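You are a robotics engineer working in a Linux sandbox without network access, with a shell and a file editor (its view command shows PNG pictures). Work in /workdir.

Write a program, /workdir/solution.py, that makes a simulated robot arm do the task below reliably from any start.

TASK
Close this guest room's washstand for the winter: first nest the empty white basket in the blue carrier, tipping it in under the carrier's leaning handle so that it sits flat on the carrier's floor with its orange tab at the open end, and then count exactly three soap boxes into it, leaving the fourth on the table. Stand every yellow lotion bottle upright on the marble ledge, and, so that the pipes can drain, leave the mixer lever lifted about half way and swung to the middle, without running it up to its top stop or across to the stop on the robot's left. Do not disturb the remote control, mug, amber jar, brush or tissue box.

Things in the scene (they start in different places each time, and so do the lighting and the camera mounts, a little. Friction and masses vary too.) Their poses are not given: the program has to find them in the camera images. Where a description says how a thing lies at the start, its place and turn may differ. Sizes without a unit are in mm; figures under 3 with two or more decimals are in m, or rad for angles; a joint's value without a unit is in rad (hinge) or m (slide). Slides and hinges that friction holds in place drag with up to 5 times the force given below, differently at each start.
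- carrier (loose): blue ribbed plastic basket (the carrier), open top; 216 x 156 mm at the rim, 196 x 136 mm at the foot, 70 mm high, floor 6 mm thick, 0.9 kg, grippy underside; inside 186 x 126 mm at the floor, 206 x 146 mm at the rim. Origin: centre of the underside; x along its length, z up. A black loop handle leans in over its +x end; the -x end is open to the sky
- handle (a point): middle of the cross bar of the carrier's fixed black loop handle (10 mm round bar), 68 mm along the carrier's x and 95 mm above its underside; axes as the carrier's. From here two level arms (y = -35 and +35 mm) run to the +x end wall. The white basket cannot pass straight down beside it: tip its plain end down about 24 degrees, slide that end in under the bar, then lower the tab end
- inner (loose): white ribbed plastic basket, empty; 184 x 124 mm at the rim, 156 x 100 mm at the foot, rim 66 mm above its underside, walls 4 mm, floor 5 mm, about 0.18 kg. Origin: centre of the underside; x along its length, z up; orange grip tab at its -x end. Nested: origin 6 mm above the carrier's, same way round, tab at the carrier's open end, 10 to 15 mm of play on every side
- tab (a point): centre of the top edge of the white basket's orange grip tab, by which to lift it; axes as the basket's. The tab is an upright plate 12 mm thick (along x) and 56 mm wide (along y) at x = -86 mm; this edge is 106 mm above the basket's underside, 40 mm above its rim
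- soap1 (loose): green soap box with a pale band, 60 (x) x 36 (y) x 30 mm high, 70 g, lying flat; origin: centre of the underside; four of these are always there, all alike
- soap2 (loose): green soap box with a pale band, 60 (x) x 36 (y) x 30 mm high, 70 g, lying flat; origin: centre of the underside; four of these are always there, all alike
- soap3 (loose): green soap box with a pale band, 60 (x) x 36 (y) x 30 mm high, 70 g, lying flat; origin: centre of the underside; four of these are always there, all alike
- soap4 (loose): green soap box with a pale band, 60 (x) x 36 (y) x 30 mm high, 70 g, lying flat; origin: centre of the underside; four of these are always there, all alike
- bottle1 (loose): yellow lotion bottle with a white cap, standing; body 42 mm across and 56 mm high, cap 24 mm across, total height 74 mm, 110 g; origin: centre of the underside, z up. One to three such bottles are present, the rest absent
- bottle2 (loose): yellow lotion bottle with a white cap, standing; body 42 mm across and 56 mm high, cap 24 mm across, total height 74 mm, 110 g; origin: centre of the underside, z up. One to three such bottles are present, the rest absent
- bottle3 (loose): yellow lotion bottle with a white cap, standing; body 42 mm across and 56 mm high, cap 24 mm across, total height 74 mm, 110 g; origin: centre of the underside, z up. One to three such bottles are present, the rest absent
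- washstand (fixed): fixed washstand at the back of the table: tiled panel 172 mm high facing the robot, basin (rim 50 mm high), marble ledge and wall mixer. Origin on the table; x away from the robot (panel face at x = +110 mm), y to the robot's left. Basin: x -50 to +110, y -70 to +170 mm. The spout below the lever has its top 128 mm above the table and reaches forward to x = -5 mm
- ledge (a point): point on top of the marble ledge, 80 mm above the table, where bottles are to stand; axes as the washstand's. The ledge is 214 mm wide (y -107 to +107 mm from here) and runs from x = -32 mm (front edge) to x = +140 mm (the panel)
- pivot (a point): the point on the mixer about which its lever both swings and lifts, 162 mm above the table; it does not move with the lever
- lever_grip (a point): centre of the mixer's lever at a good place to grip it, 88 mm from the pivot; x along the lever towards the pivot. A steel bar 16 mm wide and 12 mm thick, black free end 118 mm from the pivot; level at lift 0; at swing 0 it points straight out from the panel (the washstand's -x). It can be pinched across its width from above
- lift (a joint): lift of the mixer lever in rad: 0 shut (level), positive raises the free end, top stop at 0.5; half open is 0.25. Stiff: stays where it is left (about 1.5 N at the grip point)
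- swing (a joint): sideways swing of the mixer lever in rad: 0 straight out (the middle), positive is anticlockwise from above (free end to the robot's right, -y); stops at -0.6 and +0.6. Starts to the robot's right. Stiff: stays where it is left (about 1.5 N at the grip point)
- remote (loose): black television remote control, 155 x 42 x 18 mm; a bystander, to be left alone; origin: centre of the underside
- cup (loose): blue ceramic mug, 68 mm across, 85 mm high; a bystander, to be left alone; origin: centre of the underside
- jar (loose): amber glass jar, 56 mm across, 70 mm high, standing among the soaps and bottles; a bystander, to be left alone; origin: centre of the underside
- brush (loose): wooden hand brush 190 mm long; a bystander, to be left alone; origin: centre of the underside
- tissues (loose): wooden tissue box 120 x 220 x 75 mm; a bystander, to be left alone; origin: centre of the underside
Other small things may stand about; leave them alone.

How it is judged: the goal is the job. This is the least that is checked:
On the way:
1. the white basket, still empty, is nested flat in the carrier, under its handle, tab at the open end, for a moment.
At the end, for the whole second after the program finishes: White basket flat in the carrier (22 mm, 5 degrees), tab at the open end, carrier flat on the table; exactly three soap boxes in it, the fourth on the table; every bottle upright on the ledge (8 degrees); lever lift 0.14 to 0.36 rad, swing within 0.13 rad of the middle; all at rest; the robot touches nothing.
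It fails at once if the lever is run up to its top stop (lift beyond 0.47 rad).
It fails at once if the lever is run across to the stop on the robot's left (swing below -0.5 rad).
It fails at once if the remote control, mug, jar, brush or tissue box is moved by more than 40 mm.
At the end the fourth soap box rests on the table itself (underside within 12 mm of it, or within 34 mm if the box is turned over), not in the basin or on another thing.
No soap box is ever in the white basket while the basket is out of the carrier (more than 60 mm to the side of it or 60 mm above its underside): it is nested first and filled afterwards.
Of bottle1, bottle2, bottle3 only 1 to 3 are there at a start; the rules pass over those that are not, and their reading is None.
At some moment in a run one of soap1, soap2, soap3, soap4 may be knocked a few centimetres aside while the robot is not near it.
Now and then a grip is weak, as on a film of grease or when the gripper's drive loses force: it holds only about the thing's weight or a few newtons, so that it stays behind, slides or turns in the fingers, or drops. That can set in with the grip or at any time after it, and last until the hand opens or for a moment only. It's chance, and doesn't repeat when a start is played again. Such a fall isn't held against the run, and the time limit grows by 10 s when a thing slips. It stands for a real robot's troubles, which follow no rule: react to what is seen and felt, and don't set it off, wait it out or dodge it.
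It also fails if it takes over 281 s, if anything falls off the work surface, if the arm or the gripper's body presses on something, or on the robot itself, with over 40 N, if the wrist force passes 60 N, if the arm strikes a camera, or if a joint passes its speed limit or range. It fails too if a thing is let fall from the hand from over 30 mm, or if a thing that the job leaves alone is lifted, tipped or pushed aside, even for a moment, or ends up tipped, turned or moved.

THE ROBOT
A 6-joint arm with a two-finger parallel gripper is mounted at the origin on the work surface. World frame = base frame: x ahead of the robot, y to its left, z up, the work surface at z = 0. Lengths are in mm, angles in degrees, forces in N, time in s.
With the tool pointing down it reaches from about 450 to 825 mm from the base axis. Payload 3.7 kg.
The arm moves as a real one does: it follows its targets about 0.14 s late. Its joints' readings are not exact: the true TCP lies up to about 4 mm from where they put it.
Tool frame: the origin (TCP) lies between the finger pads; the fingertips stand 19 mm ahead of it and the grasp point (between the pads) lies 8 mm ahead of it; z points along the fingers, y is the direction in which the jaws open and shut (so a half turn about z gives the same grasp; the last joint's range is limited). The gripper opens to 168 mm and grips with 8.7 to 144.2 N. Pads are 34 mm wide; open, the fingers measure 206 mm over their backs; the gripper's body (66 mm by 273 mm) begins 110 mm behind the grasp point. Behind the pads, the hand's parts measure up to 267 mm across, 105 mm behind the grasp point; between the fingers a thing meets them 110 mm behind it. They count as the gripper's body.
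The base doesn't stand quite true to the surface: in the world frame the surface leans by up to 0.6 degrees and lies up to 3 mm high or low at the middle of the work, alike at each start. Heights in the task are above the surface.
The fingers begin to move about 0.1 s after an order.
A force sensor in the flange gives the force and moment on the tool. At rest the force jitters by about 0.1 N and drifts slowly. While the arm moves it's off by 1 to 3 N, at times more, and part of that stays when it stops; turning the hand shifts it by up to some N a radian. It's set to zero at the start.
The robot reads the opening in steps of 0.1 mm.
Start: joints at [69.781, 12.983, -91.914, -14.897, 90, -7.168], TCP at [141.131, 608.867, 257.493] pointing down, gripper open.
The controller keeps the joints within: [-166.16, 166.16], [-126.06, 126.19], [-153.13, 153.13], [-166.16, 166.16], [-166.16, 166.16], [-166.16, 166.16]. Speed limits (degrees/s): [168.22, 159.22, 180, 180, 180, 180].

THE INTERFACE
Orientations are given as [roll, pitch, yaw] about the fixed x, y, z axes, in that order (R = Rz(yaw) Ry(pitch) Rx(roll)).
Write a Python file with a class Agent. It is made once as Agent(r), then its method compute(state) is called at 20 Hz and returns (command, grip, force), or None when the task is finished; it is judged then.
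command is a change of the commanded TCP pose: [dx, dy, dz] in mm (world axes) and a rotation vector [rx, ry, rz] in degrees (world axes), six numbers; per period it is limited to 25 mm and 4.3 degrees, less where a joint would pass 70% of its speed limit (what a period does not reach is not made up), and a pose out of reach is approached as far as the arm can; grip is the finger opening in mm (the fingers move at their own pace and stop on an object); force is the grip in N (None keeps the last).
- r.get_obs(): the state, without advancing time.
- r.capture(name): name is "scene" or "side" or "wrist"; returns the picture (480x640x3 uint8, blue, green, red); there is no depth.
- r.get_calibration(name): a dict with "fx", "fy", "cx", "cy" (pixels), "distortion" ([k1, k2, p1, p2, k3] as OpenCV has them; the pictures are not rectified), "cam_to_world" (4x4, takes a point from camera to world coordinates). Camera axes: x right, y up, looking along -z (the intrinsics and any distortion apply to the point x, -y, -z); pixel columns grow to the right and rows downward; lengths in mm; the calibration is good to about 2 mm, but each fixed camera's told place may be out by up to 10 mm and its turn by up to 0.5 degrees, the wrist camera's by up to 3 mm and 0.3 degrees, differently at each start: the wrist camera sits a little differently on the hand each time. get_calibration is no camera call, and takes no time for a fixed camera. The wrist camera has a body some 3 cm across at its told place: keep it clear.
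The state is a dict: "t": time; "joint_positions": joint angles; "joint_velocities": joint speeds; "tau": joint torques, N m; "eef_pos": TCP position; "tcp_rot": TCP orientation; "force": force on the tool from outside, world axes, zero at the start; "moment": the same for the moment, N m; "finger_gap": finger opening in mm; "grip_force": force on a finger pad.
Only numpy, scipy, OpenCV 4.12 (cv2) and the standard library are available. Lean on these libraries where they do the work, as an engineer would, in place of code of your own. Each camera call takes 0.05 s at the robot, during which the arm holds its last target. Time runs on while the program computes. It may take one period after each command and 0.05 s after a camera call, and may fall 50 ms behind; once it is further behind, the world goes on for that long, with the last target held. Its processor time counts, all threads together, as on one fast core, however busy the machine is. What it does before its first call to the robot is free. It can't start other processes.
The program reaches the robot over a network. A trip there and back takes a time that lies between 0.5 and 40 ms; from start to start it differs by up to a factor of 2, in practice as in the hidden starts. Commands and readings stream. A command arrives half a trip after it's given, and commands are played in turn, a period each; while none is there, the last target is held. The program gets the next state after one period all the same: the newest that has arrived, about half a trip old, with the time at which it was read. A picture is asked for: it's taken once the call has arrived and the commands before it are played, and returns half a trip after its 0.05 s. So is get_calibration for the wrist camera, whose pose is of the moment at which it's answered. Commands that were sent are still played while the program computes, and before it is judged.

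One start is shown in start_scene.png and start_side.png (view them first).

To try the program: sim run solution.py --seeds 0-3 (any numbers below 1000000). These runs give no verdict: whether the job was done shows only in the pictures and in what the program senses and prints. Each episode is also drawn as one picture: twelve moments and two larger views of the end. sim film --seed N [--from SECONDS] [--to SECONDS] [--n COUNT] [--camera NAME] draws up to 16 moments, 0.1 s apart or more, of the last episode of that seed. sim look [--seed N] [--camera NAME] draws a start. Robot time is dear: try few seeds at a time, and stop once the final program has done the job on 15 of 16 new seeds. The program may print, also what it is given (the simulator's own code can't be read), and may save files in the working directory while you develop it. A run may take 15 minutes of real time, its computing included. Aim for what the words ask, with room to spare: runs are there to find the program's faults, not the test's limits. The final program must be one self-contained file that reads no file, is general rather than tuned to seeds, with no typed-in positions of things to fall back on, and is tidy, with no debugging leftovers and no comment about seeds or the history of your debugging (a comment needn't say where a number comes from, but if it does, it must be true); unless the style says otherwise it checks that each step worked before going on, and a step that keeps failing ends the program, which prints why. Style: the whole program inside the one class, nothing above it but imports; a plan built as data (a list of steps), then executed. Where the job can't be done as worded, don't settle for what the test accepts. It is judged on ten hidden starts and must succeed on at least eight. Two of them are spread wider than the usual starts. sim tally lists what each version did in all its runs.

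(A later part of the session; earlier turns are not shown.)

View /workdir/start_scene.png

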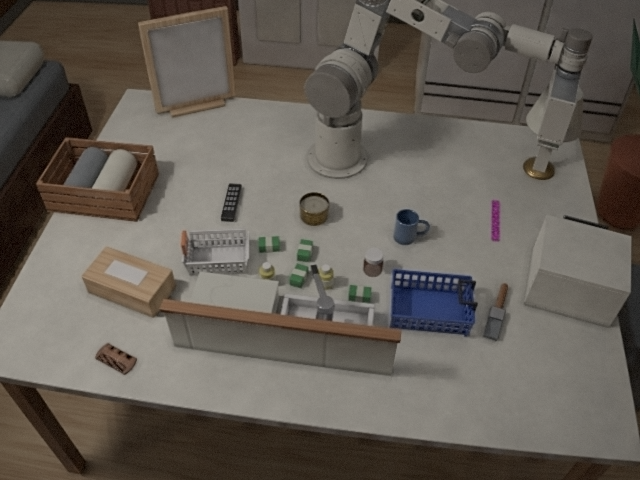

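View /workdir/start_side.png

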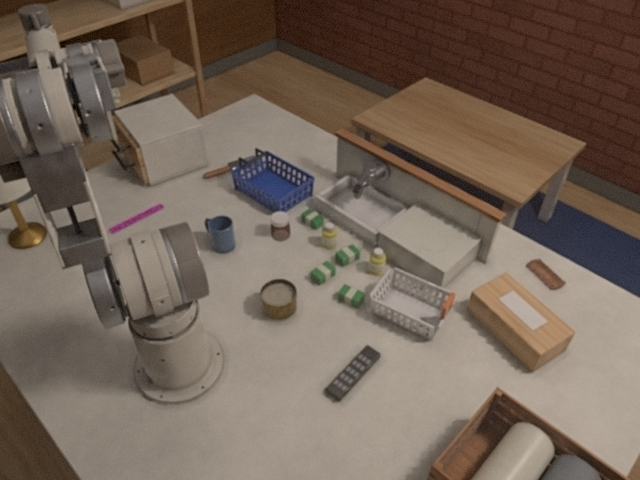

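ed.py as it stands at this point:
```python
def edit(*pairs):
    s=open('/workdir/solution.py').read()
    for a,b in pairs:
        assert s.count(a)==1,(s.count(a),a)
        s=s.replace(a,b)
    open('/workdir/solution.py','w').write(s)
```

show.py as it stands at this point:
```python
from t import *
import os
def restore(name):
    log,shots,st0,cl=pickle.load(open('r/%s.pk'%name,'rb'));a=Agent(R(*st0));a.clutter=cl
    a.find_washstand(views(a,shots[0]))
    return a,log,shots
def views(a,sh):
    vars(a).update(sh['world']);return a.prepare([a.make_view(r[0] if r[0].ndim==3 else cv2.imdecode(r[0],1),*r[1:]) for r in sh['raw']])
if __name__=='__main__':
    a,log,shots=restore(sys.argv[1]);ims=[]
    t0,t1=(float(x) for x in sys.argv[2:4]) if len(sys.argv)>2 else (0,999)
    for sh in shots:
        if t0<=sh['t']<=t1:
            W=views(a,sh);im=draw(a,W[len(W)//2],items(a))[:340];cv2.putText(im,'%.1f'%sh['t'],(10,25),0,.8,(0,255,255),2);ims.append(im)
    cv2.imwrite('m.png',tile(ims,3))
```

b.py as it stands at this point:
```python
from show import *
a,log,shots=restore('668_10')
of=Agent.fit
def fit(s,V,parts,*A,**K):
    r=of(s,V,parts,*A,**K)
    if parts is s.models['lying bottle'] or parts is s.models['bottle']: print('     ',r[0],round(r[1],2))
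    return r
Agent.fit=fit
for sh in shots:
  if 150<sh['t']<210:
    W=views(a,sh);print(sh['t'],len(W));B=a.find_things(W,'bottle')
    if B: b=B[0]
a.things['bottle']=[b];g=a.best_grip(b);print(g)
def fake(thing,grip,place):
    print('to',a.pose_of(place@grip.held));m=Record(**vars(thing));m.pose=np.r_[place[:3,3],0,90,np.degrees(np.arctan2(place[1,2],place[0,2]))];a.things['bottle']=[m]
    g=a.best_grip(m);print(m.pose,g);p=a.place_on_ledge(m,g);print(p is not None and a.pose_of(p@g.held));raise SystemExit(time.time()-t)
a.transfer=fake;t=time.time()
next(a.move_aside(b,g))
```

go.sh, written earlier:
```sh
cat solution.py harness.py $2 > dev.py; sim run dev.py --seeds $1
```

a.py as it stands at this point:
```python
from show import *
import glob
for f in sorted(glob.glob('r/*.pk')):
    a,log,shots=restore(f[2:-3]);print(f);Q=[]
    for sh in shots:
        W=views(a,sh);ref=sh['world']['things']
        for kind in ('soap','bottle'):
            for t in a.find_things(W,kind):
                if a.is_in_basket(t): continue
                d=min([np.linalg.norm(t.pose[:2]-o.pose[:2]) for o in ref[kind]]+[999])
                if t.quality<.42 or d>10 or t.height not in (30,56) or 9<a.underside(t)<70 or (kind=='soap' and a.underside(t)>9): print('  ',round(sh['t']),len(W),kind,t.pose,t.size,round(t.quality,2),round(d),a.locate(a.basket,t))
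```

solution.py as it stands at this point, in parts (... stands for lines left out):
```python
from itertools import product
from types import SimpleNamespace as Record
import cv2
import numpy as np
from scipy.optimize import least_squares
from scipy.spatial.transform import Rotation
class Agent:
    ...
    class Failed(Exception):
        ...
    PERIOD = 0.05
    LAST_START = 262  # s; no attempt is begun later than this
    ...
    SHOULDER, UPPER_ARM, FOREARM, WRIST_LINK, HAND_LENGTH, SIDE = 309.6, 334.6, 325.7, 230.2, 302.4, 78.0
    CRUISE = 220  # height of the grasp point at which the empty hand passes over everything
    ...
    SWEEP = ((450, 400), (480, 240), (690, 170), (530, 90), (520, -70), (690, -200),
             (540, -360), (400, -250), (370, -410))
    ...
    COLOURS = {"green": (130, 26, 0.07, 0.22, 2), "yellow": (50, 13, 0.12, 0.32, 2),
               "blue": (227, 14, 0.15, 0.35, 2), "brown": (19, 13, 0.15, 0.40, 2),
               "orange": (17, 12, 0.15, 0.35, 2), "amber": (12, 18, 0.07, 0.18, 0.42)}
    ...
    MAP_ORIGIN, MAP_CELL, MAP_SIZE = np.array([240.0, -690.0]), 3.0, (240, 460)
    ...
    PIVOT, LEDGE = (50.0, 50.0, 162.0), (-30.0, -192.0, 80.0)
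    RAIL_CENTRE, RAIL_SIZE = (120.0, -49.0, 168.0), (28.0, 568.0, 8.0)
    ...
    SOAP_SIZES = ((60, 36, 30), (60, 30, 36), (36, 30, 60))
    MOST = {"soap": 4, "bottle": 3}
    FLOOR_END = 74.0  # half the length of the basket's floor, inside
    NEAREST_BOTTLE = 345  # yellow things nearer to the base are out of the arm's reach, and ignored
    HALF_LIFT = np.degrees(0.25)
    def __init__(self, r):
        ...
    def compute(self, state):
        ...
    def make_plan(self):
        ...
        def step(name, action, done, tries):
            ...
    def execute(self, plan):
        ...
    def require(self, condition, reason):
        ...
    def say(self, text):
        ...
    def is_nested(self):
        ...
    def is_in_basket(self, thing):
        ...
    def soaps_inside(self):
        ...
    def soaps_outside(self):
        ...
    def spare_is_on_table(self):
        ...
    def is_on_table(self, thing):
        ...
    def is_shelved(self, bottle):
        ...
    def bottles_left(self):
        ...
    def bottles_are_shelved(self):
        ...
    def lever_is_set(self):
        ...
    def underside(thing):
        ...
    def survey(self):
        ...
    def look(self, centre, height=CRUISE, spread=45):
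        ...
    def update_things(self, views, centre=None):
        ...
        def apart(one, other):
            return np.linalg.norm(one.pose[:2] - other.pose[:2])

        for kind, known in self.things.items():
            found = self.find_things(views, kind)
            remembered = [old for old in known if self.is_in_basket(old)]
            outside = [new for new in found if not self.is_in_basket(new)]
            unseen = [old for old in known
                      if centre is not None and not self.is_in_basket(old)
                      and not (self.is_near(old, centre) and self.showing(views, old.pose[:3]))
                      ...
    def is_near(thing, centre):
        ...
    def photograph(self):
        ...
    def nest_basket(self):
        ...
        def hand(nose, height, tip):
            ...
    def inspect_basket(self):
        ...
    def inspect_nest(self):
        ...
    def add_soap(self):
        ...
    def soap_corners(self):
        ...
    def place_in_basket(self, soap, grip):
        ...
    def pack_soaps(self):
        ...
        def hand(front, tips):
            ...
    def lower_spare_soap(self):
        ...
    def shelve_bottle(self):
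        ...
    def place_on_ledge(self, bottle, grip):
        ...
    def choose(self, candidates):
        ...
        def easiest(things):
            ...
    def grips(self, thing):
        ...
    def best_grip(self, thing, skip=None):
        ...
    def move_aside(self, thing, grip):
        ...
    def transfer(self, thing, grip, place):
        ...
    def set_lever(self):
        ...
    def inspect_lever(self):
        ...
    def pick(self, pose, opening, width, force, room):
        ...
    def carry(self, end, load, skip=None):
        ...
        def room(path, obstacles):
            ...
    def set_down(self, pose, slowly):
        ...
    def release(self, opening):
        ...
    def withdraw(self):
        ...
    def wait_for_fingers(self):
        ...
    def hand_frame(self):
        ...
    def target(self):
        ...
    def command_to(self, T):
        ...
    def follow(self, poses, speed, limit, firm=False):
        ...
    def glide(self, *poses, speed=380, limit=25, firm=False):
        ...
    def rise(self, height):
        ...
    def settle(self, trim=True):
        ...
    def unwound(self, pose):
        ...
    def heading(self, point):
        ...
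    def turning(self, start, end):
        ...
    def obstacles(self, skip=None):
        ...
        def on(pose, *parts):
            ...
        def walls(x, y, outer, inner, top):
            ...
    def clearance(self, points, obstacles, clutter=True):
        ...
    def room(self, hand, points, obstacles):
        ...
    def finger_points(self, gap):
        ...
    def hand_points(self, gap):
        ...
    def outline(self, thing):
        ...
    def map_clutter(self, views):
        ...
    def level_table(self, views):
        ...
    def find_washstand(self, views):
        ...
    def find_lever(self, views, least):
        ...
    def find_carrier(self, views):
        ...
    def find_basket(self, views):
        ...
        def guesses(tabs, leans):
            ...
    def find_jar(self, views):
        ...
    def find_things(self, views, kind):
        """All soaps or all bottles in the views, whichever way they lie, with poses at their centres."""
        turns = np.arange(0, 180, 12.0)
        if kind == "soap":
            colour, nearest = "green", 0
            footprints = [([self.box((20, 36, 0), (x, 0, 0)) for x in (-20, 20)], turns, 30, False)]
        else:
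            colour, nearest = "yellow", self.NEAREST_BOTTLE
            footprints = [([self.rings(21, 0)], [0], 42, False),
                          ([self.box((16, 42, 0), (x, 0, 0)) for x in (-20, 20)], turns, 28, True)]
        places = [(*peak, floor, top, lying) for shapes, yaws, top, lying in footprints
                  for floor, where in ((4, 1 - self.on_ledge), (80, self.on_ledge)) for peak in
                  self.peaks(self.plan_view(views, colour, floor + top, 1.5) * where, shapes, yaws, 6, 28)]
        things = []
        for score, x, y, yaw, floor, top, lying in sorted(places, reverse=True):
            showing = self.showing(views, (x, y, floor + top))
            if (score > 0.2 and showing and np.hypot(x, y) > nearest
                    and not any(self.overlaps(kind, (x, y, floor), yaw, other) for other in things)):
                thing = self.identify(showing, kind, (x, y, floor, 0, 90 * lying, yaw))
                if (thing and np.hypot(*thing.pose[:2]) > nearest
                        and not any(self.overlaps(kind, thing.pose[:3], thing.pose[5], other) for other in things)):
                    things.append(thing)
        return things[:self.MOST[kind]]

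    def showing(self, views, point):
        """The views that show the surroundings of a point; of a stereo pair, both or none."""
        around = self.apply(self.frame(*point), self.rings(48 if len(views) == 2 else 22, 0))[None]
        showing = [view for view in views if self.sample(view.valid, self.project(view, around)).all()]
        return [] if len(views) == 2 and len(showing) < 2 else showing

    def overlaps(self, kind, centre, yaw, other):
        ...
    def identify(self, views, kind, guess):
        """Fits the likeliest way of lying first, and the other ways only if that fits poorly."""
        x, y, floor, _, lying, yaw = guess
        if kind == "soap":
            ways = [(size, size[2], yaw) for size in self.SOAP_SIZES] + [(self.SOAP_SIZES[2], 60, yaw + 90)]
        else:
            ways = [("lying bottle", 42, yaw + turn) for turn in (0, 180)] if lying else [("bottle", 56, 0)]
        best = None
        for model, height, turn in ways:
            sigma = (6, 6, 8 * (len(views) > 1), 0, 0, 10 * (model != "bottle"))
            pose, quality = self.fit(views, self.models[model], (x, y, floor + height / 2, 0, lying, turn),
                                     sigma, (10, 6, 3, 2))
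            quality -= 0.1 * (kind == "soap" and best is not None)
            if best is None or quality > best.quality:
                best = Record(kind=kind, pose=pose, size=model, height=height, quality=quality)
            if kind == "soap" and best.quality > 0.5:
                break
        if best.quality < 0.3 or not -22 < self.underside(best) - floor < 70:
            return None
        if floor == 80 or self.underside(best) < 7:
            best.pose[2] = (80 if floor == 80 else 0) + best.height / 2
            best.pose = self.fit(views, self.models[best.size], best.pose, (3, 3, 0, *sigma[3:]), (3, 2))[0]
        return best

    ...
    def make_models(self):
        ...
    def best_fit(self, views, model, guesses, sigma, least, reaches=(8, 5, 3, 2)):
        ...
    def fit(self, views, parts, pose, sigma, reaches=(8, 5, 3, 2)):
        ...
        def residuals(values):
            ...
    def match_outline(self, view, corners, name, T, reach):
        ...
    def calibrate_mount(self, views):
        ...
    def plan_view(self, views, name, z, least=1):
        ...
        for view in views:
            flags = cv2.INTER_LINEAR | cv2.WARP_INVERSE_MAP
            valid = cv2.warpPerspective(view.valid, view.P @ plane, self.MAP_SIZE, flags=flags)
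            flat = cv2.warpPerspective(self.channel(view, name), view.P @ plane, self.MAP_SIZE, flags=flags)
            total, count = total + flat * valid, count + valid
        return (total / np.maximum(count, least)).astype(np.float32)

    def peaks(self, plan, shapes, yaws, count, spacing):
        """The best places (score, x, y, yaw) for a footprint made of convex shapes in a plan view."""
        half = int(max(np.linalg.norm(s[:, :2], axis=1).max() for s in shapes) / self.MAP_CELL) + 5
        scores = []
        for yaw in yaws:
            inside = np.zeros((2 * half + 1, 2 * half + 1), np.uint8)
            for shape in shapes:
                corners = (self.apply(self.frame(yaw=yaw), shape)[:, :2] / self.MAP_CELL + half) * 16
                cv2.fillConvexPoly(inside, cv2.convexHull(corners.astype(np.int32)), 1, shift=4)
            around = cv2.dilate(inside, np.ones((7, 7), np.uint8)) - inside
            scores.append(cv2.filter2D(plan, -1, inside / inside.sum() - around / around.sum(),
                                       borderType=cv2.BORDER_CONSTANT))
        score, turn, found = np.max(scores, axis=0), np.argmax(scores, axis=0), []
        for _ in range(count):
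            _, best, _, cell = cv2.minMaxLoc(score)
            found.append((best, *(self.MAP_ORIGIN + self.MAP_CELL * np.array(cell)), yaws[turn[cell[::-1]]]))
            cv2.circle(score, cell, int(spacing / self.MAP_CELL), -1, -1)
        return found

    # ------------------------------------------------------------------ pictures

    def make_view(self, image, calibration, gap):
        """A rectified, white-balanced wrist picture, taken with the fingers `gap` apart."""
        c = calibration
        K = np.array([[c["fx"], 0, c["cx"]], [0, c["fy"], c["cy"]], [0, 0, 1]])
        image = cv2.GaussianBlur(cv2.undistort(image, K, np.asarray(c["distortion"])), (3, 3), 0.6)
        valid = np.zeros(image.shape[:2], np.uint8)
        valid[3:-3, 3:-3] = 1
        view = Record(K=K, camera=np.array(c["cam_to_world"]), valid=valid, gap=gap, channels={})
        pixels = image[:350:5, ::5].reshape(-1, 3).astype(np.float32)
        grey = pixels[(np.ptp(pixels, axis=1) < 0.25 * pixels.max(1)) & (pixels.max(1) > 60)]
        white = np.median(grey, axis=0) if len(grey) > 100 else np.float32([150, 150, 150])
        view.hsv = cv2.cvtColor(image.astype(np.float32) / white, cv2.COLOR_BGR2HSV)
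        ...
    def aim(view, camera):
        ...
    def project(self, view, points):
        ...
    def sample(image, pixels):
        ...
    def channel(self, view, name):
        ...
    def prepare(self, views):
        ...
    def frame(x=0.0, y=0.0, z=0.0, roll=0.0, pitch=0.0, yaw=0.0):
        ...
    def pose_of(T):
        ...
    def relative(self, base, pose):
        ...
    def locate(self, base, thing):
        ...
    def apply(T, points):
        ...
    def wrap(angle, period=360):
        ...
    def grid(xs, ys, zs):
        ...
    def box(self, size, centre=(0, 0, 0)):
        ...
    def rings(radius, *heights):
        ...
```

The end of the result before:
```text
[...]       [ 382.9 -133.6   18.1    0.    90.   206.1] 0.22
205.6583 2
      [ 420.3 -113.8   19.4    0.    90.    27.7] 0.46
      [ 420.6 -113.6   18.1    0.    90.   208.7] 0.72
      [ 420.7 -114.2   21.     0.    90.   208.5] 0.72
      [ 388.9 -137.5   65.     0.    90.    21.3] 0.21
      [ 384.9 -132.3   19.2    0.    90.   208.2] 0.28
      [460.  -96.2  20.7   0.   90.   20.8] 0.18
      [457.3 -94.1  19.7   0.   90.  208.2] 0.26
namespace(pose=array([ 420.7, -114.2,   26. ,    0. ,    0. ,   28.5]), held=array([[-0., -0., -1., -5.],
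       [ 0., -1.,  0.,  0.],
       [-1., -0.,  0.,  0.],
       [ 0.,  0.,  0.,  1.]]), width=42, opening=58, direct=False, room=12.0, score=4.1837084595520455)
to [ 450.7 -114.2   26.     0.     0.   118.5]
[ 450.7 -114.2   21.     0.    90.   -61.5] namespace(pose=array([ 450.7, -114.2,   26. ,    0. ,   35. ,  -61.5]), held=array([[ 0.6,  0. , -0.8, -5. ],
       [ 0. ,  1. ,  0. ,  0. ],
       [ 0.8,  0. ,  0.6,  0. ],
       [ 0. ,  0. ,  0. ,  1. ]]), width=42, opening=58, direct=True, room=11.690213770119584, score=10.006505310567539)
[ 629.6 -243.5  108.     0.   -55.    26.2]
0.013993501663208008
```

```bash
cd /workdir; python3 - <<'E'
from ed import edit
s=open('solution.py').read()
def sec(a,b): return s[s.index(a):s.index(b)]
edit(
(sec("        things = []\n        for score, x, y, yaw, floor, top, lying","    def showing"),
'''        fitted, things = [], []
        for score, x, y, yaw, floor, top, lying in sorted(places, reverse=True):
            showing = self.showing(views, (x, y, floor + top))
            if score > 0.2 and showing and np.hypot(x, y) > nearest and not any(
                    other.quality > 0.5 and self.overlaps(kind, (x, y, floor), yaw, other) for other in fitted):
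                fitted += filter(None, [self.identify(showing, kind, (x, y, floor, 0, 90 * lying, yaw))])
        for thing in sorted(fitted, key=lambda t: -t.quality):
            if np.hypot(*thing.pose[:2]) > nearest and not any(
                    self.overlaps(kind, thing.pose[:3], thing.pose[5], other) for other in things):
                things.append(thing)
        return things[:self.MOST[kind]]

'''),
("if best.quality < 0.3 or not","if best.quality < (0.44 if lying else 0.3) or not"),
("< 36\n","< 39\n"),
(sec("    def peaks(","    # ------------------------------------------------------------------ pictures"),
'''    def peaks(self, plan, shapes, yaws, count, spacing):
        """The best places (score, x, y, yaw) in a plan view for a footprint made of convex shapes:
        where every shape is filled and their surroundings are not."""
        half = int(max(np.linalg.norm(s[:, :2], axis=1).max() for s in shapes) / self.MAP_CELL) + 5
        left, top, width, height = cv2.boundingRect((plan > 0.2).astype(np.uint8))
        plan = plan[top:top + max(height, 1), left:left + max(width, 1)]

        def mean_over(mask):
            return cv2.filter2D(plan, -1, mask / mask.sum(), borderType=cv2.BORDER_CONSTANT)

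        scores = []
        for yaw in yaws:
            masks = np.zeros((len(shapes), 2 * half + 1, 2 * half + 1), np.uint8)
            for mask, shape in zip(masks, shapes):
                corners = (self.apply(self.frame(yaw=yaw), shape)[:, :2] / self.MAP_CELL + half) * 16
                cv2.fillConvexPoly(mask, cv2.convexHull(corners.astype(np.int32)), 1, shift=4)
            inside = masks.max(axis=0)
            around = cv2.dilate(inside, np.ones((7, 7), np.uint8)) - inside
            scores.append(np.min([mean_over(mask) for mask in masks], axis=0) - mean_over(around))
        score, turn, found = np.max(scores, axis=0), np.argmax(scores, axis=0), []
        for _ in range(count):
            _, best, _, cell = cv2.minMaxLoc(score)
            x, y = self.MAP_ORIGIN + self.MAP_CELL * np.add(cell, (left, top))
            found.append((best, x, y, yaws[turn[cell[::-1]]]))
            cv2.circle(score, cell, int(spacing / self.MAP_CELL), -1, -1)
        return found

'''))
s=open('a.py').read()
s=s.replace("            for t in a.find_things(W,kind):","""            t0=time.time();F=a.find_things(W,kind);Q.append(time.time()-t0)
            if len(W)>2: print('  survey',kind,len(F),sum(not a.is_in_basket(t) for t in F),'ref',sum(not a.is_in_basket(t) for t in ref[kind]))
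            else:
                c=np.mean([v.camera[:2,3] for v in W],0)-(28,0)
                for o in ref[kind]:
                    if a.is_near(o,c) and not a.is_in_basket(o) and not any(np.linalg.norm(t.pose[:2]-o.pose[:2])<10 for t in F): print('  MISSED',round(sh['t']),kind,o.pose,bool(a.showing(W,o.pose[:3])))
            for t in F:""").replace("print(f);Q=[]","print(f);Q=[]")+"    print('  time',round(sum(Q),1))\n"
open('a.py','w').write(s)
E
python3 a.py | grep -v "survey .* \([0-9]\) ref \1"
```

```text
r/655_77.pk
  time 3.3
r/663_92.pk
  time 2.5
r/665_-49.pk
  time 3.1
r/665_-50.pk
  time 2.8
r/668_10.pk
  MISSED 30 soap [488.2  86.2  30.    0.    0.   34.9] True
   30 2 soap [ 438.5 -135.2   15.     0.     0.    41.9] (60, 36, 30) 0.41 0 [-148.9   27.6  -12.3]
   76 2 soap [475.4  88.4  18.    0.    0.   -4.7] (60, 30, 36) 0.65 0 [-230.7   19.1   12. ]
  MISSED 141 soap [513.  171.4  15.    0.    0.  163.6] True
  survey bottle 1 1 ref 0
   164 9 bottle [ 421.3 -114.8   21.     0.    90.   208.1] lying bottle 0.62 999 [-430.3   92.8   15. ]
  survey bottle 1 1 ref 0
   181 9 bottle [ 421.7 -114.9   21.     0.    90.   208.4] lying bottle 0.64 999 [-430.6   92.6   15. ]
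   198 9 bottle [ 421.4 -114.8   21.     0.    90.   208.5] lying bottle 0.64 4 [-430.2   93.    15. ]
   203 2 bottle [ 420.9 -114.4   21.     0.    90.   208.6] lying bottle 0.66 999 [-429.8   93.5   15. ]
   206 2 bottle [ 420.6 -114.2   21.     0.    90.   208.5] lying bottle 0.73 999 [-429.6   93.7   15. ]
   218 9 bottle [ 421.5 -114.8   21.     0.    90.   208.4] lying bottle 0.62 4 [-430.3   92.8   15. ]
   224 2 bottle [ 421.  -114.5   21.     0.    90.   208.6] lying bottle 0.67 999 [-430.    93.3   15. ]
   226 2 bottle [ 420.7 -114.1   21.     0.    90.   208.4] lying bottle 0.74 999 [-429.5   93.5   15. ]
  survey bottle 1 1 ref 0
   239 9 bottle [ 421.5 -114.9   21.     0.    90.   208.4] lying bottle 0.62 999 [-430.4   92.7   15. ]
  survey bottle 1 1 ref 0
   256 9 bottle [ 421.6 -114.8   21.     0.    90.   208.5] lying bottle 0.63 999 [-430.4   93.    15. ]
  survey bottle 1 1 ref 0
   272 9 bottle [ 421.4 -114.9   21.     0.    90.   208.7] lying bottle 0.62 999 [-430.3   93.1   15. ]
  time 6.3
r/669_-2.pk
  time 1.8
r/669_-3.pk
  time 2.8
r/669_-9.pk
   155 2 soap [425.9 102.5  30.    0.    0.  213.8] (36, 30, 60) 0.54 13 [-206.5   67.    23.6]
   171 2 soap [425.9 102.5  30.    0.    0.  214.6] (36, 30, 60) 0.55 13 [-206.5   67.1   23.6]
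  time 3.3
r/669_11.pk
   18 2 soap [411.1 -76.3  15.    0.    0.  124. ] (60, 36, 30) 0.3 30 [210.1  26.7  15. ]
  time 2.7
r/672_-4.pk
  time 0.2
r/673_-3.pk
  time 2.3
r/679_-34.pk
   63 2 soap [420.2 126.1  15.    0.    0.   -1.9] (60, 36, 30) 0.68 42 [-213.8   82.1    9. ]
  time 3.8
r/682_26.pk
  MISSED 64 bottle [552.2  29.3  28.    0.    0.   -0.8] False
  MISSED 126 soap [558.1  71.4  15.    0.    0.  164.8] False
  MISSED 126 bottle [552.3  29.   28.    0.    0.   -0.3] True
  MISSED 132 soap [558.1  71.4  15.    0.    0.  164.7] False
  MISSED 132 bottle [552.3  29.   28.    0.    0.   -0.4] True
  MISSED 137 soap [558.1  71.4  15.    0.    0.  164.7] False
  MISSED 137 bottle [552.3  29.   28.    0.    0.   -1.4] True
  MISSED 143 soap [558.1  71.4  15.    0.    0.  164.6] False
  MISSED 143 bottle [552.3  28.9  28.    0.    0.   -1.4] True
  MISSED 148 soap [558.1  71.3  15.    0.    0.  164.7] False
  MISSED 148 bottle [552.3  28.9  28.    0.    0.   -0.4] True
  MISSED 153 soap [558.1  71.4  15.    0.    0.  164.6] False
  MISSED 153 bottle [552.3  28.9  28.    0.    0.   -1.3] True
  MISSED 159 soap [558.1  71.3  15.    0.    0.  164.8] False
  MISSED 159 bottle [552.3  28.9  28.    0.    0.   -2.4] True
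  time 2.9
r/684_27.pk
  MISSED 64 bottle [552.6  29.1  28.    0.    0.   -0.6] False
  MISSED 145 soap [558.4  71.5  15.    0.    0.  164.8] False
  MISSED 145 bottle [552.8  29.   28.    0.    0.   -0.3] True
  time 2.6
```

```bash
cd /workdir; python3 - <<'E'
from ed import edit
edit(("self.showing(views, old.pose[:3])","self.showing(views, old.pose[:3] + (0, 0, 24))"))
E
mkdir -p old; mv r/* old/; sed "s/^KINDS=.*/KINDS=('bottle',);FRAC=.5/" inj.py > inj1.py; sed "s/^KINDS=.*/KINDS=('basket','soap','bottle');FRAC=.93/" inj.py > inj2.py; bash go.sh 22 inj1.py; bash go.sh 30-31 inj2.py
```

```text
seed 22: ran (172.67 s, 8.15 s of it while the program computed)
  peaks (forces smoothed over 0.04 s; joint_speed as a share of its limit): {'wrist_N': 36.15, 'joint_speed': 0.47}
  printed:
      13.0 s  survey the table: done
      34.2 s  nest the basket: done
      55.3 s  count soap 1 into the basket: done
      78.4 s  count soap 2 into the basket: done
      97.5 s  count soap 3 into the basket: done
     107.2 s     INJECT bottle
     107.8 s  stand the bottles on the ledge: it slipped out of the fingers
     113.4 s     move aside bottle [ 412.5 -135.6   21.     0.    90.   210.3]
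     128.8 s  stand the bottles on the ledge: more to do
     145.8 s  stand the bottles on the ledge: done
     157.0 s  set the lever: done
     170.0 s  look the work over: done
     170.0 s  the job is done
    END stand [668.8  11.    0.    0.    0.   -3.8] carrier [470.9 317.6   0.    0.    0.   95.8] jar [551.9 -46.7   0.    0.    0.    0. ]
    END basket [4.7 0.6 6.  0.  0.  0.2] lever 14.0 0.6
    END in [array([-33.8,  -3.3,  27.5,   0.5]), array([ 21. ,  -1.6,  37.5, -90.6]), array([ 46.2,  -2.2,  45. , -90.1])] out [array([550.2, 158.7,  15. ])] bottles [array([ -14.2, -252.7,  108. ,    0. ])]
    DUMP r/668_10.pk
seed 22 drawn, picture: /workdir/pics/film_31_22.png
1 run
seed 30: ran (59.99 s, 5.05 s of it while the program computed)
  peaks (forces smoothed over 0.04 s; joint_speed as a share of its limit): {'wrist_N': 7.79, 'joint_speed': 0.43}
  printed:
      13.3 s  survey the table: done
      24.9 s     INJECT basket
      25.4 s  nest the basket: it slipped out of the fingers
      30.6 s  nest the basket: done
      39.8 s     INJECT soap
      40.8 s  count soap 1 into the basket: it slipped out of the fingers
      46.2 s  count soap 1 into the basket: cannot make out the carrier
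      48.6 s  count soap 1 into the basket: cannot make out the carrier
      51.0 s  count soap 1 into the basket: cannot make out the carrier
      53.4 s  count soap 1 into the basket: cannot make out the carrier
      55.8 s  count soap 1 into the basket: cannot make out the carrier
      58.2 s  count soap 1 into the basket: cannot make out the carrier
      58.7 s  stopping: cannot count soap 1 into the basket, 7 tries were not enough
    END stand [654.7  71.9   0.    0.    0.    1.7] carrier [469.2 333.7   0.    0.    0.   93.7] jar [398.6 114.4   0.    0.    0.    0. ]
    END basket [ 9.  -6.3  6.   0.   0.   2.1] lever 0.2 28.1
    END in [] out [array([504.3, -80.1,  15. ]), array([421.,  38.,  15.]), array([430.4, -38.6,  15. ])] bottles [array([-137.4,   41.9,   28. ,    0. ])]
    DUMP r/654_71.pk
seed 31: ran (123.13 s, 6.28 s of it while the program computed)
  peaks (forces smoothed over 0.04 s; joint_speed as a share of its limit): {'wrist_N': 11.74, 'joint_speed': 0.48}
  printed:
      13.3 s  survey the table: done
      25.3 s     INJECT basket
      25.8 s  nest the basket: it slipped out of the fingers
      31.3 s  nest the basket: done
      41.6 s     INJECT soap
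      42.6 s  count soap 1 into the basket: it slipped out of the fingers
      60.8 s  count soap 1 into the basket: cannot make out the carrier
      72.9 s  count soap 1 into the basket: cannot make out the carrier
      85.1 s  count soap 1 into the basket: cannot make out the carrier
      97.1 s  count soap 1 into the basket: cannot make out the carrier
     109.3 s  count soap 1 into the basket: cannot make out the carrier
     121.3 s  count soap 1 into the basket: cannot make out the carrier
     121.8 s  stopping: cannot count soap 1 into the basket, 7 tries were not enough
    END stand [693.3 -28.2   0.    0.    0.    4.5] carrier [515.2 302.1   0.    0.    0.   80.9] jar [ 534.9 -118.     0.     0.     0.     0. ]
    END basket [133.1  -6.4   0.    0.    0.    1.1] lever -4.9 21.3
    END in [] out [array([538.7, 126.8,  15. ]), array([403.6, 134.6,  15. ]), array([545.2,  30.4,  15. ])] bottles [array([-230.1,  112.7,   28. ,    0. ]), array([-203. , -167.8,   28. ,    0. ])]
    DUMP r/693_-28.pk
seed 30 drawn, picture: /workdir/pics/film_33_30.png
seed 31 drawn, picture: /workdir/pics/film_33_31.png
2 run
```

```bash
cd /workdir; python3 show.py 654_71 24 49; mv m.png m2.png; python3 show.py 693_-28 24 62; python3 -c "
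import cv2,numpy as np;cv2.imwrite('m.png',np.vstack([cv2.imread('m2.png'),cv2.imread('m.png')]))"; python3 - <<'E'
import pickle,numpy as np
log=pickle.load(open('r/668_10.pk','rb'))[0];f=np.linalg.norm(log[:,1:4],axis=1);print(log[f>26][:,0].round(1),f[f>26].round())
E
```

View /workdir/m.png

```text
[ 70.7  93.  123.9 124. ] [29. 34. 33. 42.]
```

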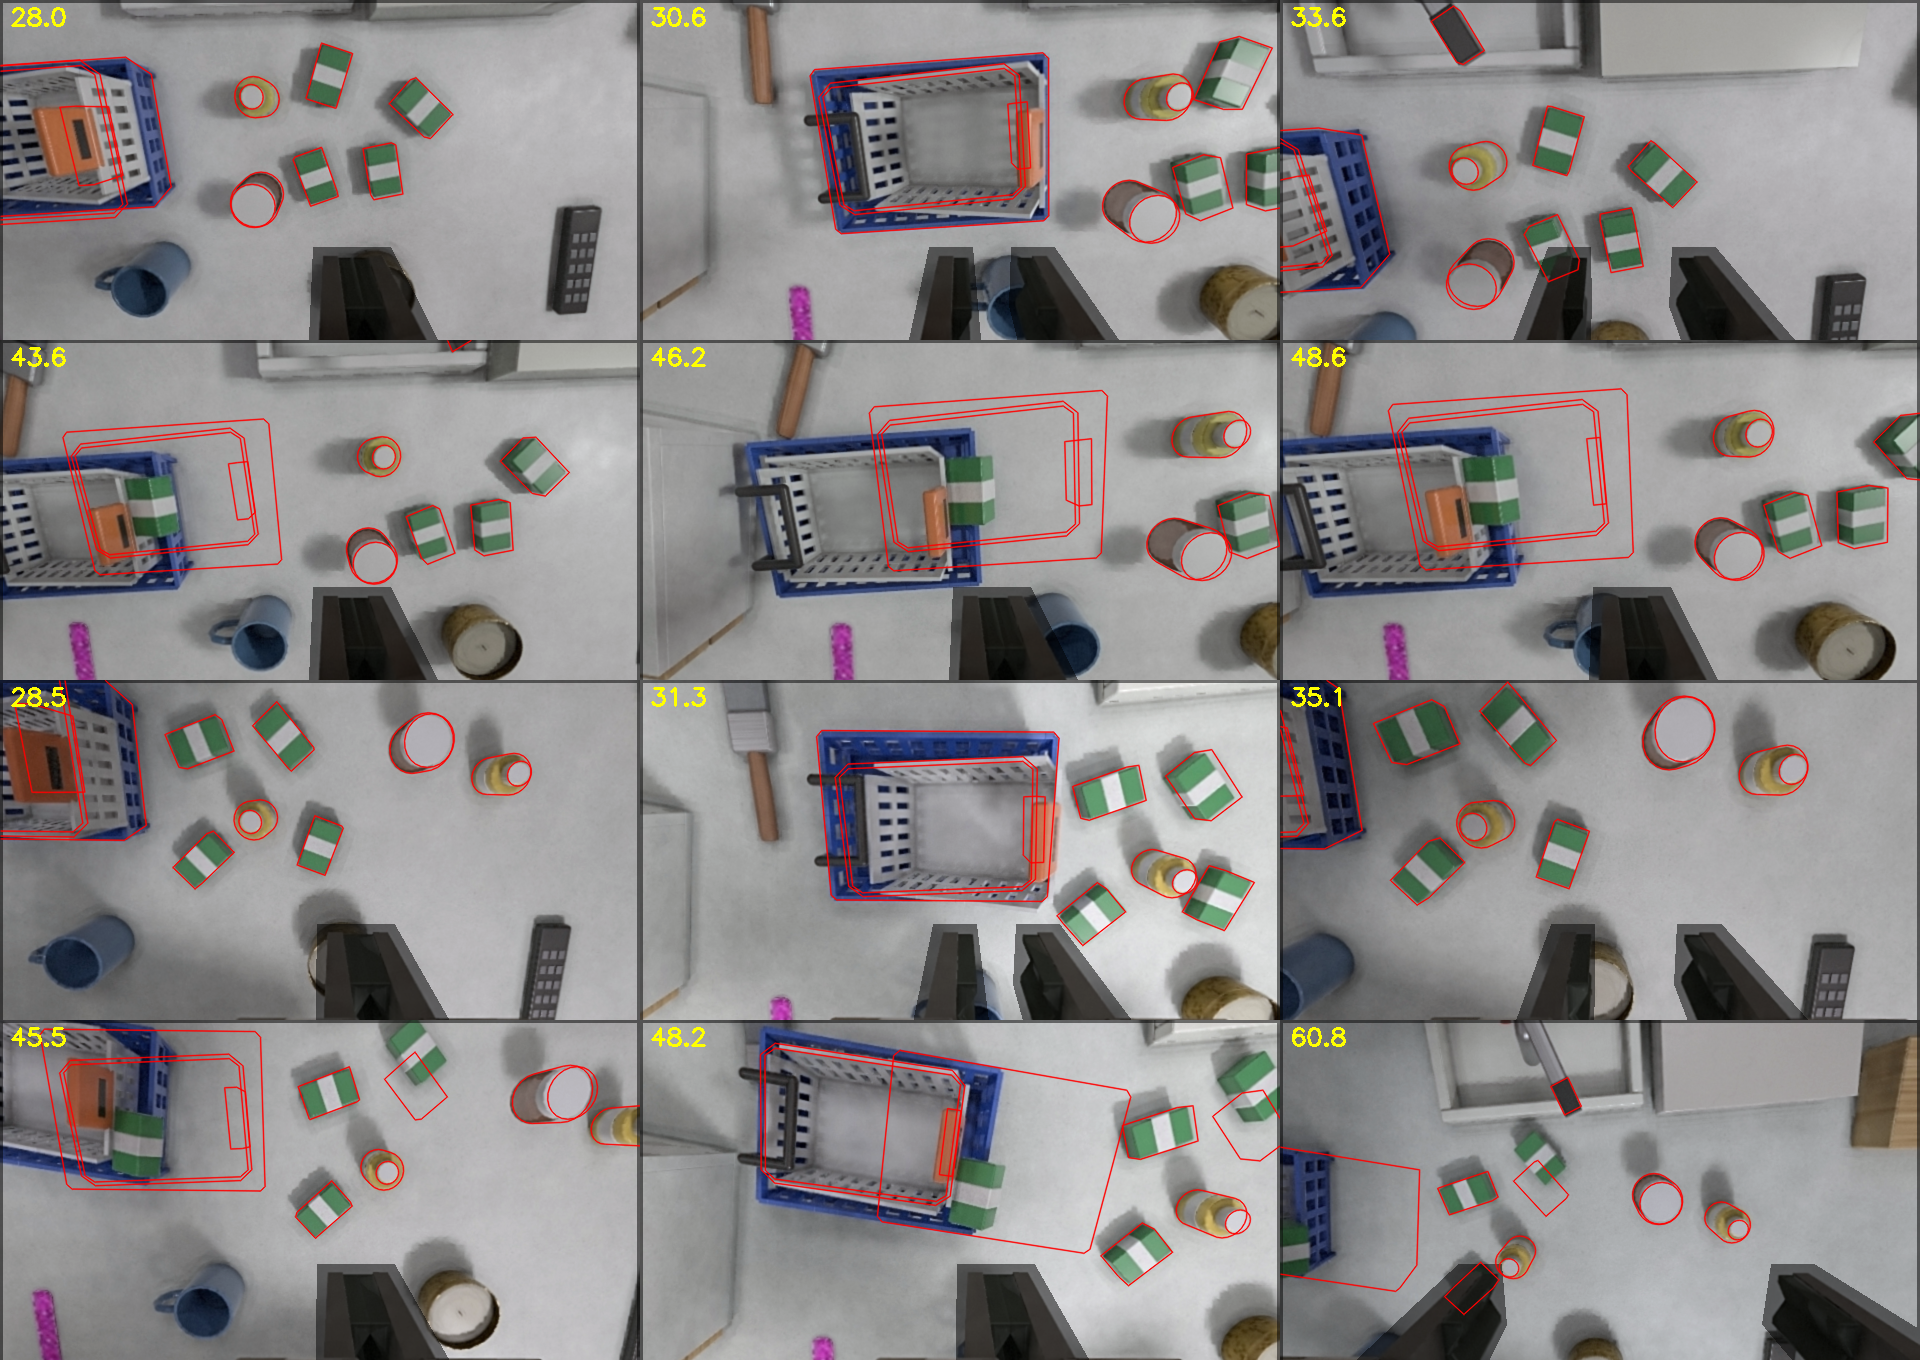

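```bash
cd /workdir; cat > b.py <<'E'
from show import *
ims=[]
for f,t0 in (('654_71',30),('693_-28',31),('693_-28',48),('654_71',46),('../old/668_10',30)):
    a,log,shots=restore(f);sh=[s for s in shots if s['t']>t0][0];W=views(a,sh);print(f,sh['t'])
    for z in (100,150):
        for s,x,y,yaw in a.peaks(a.plan_view(W,'orange',z,2),[a.box((12,56,0))],np.arange(0,180,10.),2,40):
            print('  ',z,round(s,2),*a.fit(W,a.models['tab'],(x,y,z,0,0,yaw),(9,9,20,0,0,9)))
    of=Agent.fit;L=[]
    def fit(s,V,parts,*A,**K):
        r=of(s,V,parts,*A,**K)
        if parts is s.models['basket']: L.append((round(r[1],2),r[0],np.array(A[0])))
        return r
    Agent.fit=fit;a.basket_handled=True;a.find_basket(W);Agent.fit=of
    for l in sorted(L,key=lambda l:-l[0])[:4]:print('     ',*l)
    print(len(L))
    ims+=[draw(a,v,[(a.models['basket'],a.basket)],1.5)[:420] for v in W]
cv2.imwrite('m.png',tile(ims,2))
E
python3 b.py
```

View /workdir/m.png

```text
654_71 30.6083
   100 0.54 [478.1 251.9 135.1   0.    0.   93.9] 0.475
   100 0.35 [538.3 473.1 105.1   0.    0.   86.8] 0.5420560747663551
   150 0.64 [478.  257.7 163.3   0.    0.   92.7] 0.5263157894736842
   150 0.41 [536.2 432.9 184.3   0.    0.   85.9] 0.4387755102040816
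      0.59 [568.1 558.4 129.4 -14.1 -27.6  86.7] [576.  593.2  65.7 -18.  -30.   86.8]
      0.52 [545.  567.7 115.4  -0.4 -28.3  86.4] [545.3 597.4  61.5   0.  -30.   86.8]
      0.49 [475.3 337.4   6.    0.    0.   95.5] [472.3 337.7   6.    0.    0.   93.9]
      0.48 [474.9 342.9   6.    0.    0.   95.6] [473.9 343.6   6.    0.    0.   92.7]
38
693_-28 31.2833
   100 0.45 [503.4 217.1 133.9   0.    0.   89.6] 0.475
   100 0.36 [543.4 432.  100.5   0.    0.   90.9] 0.16153846153846155
   150 0.62 [504.5 223.7 162.6   0.    0.   89.7] 0.6060606060606061
   150 0.48 [538.9 395.4 148.1   0.    0.   90.8] 0.16339869281045752
      0.52 [504.6 280.6  44.4   0.6  15.1  88.7] [504.8 280.9  43.8   0.   15.   89.7]
      0.51 [503.3 245.7  35.5   0.9  33.5  89.6] [504.6 248.2  33.    0.   30.   89.7]
      0.49 [521.4 308.8  59.  -14.2  -0.2  89.3] [505.  309.7  62.6   0.    0.   89.7]
      0.48 [505.  306.3   6.    0.    0.   92.2] [504.  303.1   6.    0.    0.   89.6]
38
693_-28 48.2167
   100 0.66 [527.4 346.7 124.1   0.    0.   83.8] 0.45454545454545453
   100 0.19 [502.8 371.  119.5   0.    0.    5.9] 0.21551724137931033
   150 0.59 [528.6 350.7 131.8   0.    0.   79.9] 0.592
   150 0.07 [544.8 319.  147.7   0.    0.  -11.8] 0.1640625
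      0.51 [542.9 432.5   0.    0.    0.   82.1] [543.7 435.4   0.    0.    0.   79.9]
      0.47 [535.2 433.3   0.    0.    0.   81.8] [536.7 432.2   0.    0.    0.   83.8]
      0.21 [586.1 379.8   0.    0.    0.    8.3] [588.4 379.8   0.    0.    0.    5.9]
      0.2 [515.5 266.9   0.    0.    0.  -99.5] [ 513.5  266.     0.     0.     0.  -100.1]
6
654_71 46.1583
   100 0.58 [443.5 381.2 126.4   0.    0.   92. ] 0.559322033898305
   100 0.31 [555.3 473.7 102.8   0.    0.   67.9] 0.2116788321167883
   150 0.66 [442.9 386.2 132.2   0.    0.   94.1] 0.5702479338842975
   150 0.46 [537.4 426.2 178.1   0.    0.   68.1] 0.23076923076923078
      0.57 [439.  467.4   0.    0.    0.   93.9] [436.8 472.    0.    0.    0.   94.1]
      0.57 [439.  467.3   0.    0.    0.   93.9] [440.6 467.2   0.    0.    0.   92. ]
      0.4 [574.3 582.7   0.    0.    0.   67.9] [573.6 584.6   0.    0.    0.   68.3]
      0.22 [ 510.8  423.     0.     0.     0.  -110.7] [ 509.9  424.8    0.     0.     0.  -111.7]
8
../old/668_10 46.075
   100 0.77 [480.3 235.3 102.3   0.    0.   96.2] 0.7454545454545455
   100 0.35 [514.9 473.1  99.9   0.    0.   75.8] 0.21052631578947367
   150 0.42 [506.3 420.9 176.6   0.    0.   76.3] 0.2392638036809816
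   150 0.31 [503.7 478.5 143.9   0.    0.   76.6] 0.26495726495726496
      0.74 [471.6 320.5   6.    0.    0.   95.9] [470.9 320.8   6.    0.    0.   96.2]
      0.74 [471.6 320.5   6.    0.    0.   95.9] [471.  320.8   6.    0.    0.   96.1]
      0.33 [ 469.2  417.     0.     0.     0.  -102.9] [ 465.8  419.4    0.     0.     0.  -103.5]
      0.28 [507.2 586.3   0.    0.    0.   78.2] [506.  586.6   0.    0.    0.   76.5]
8
```

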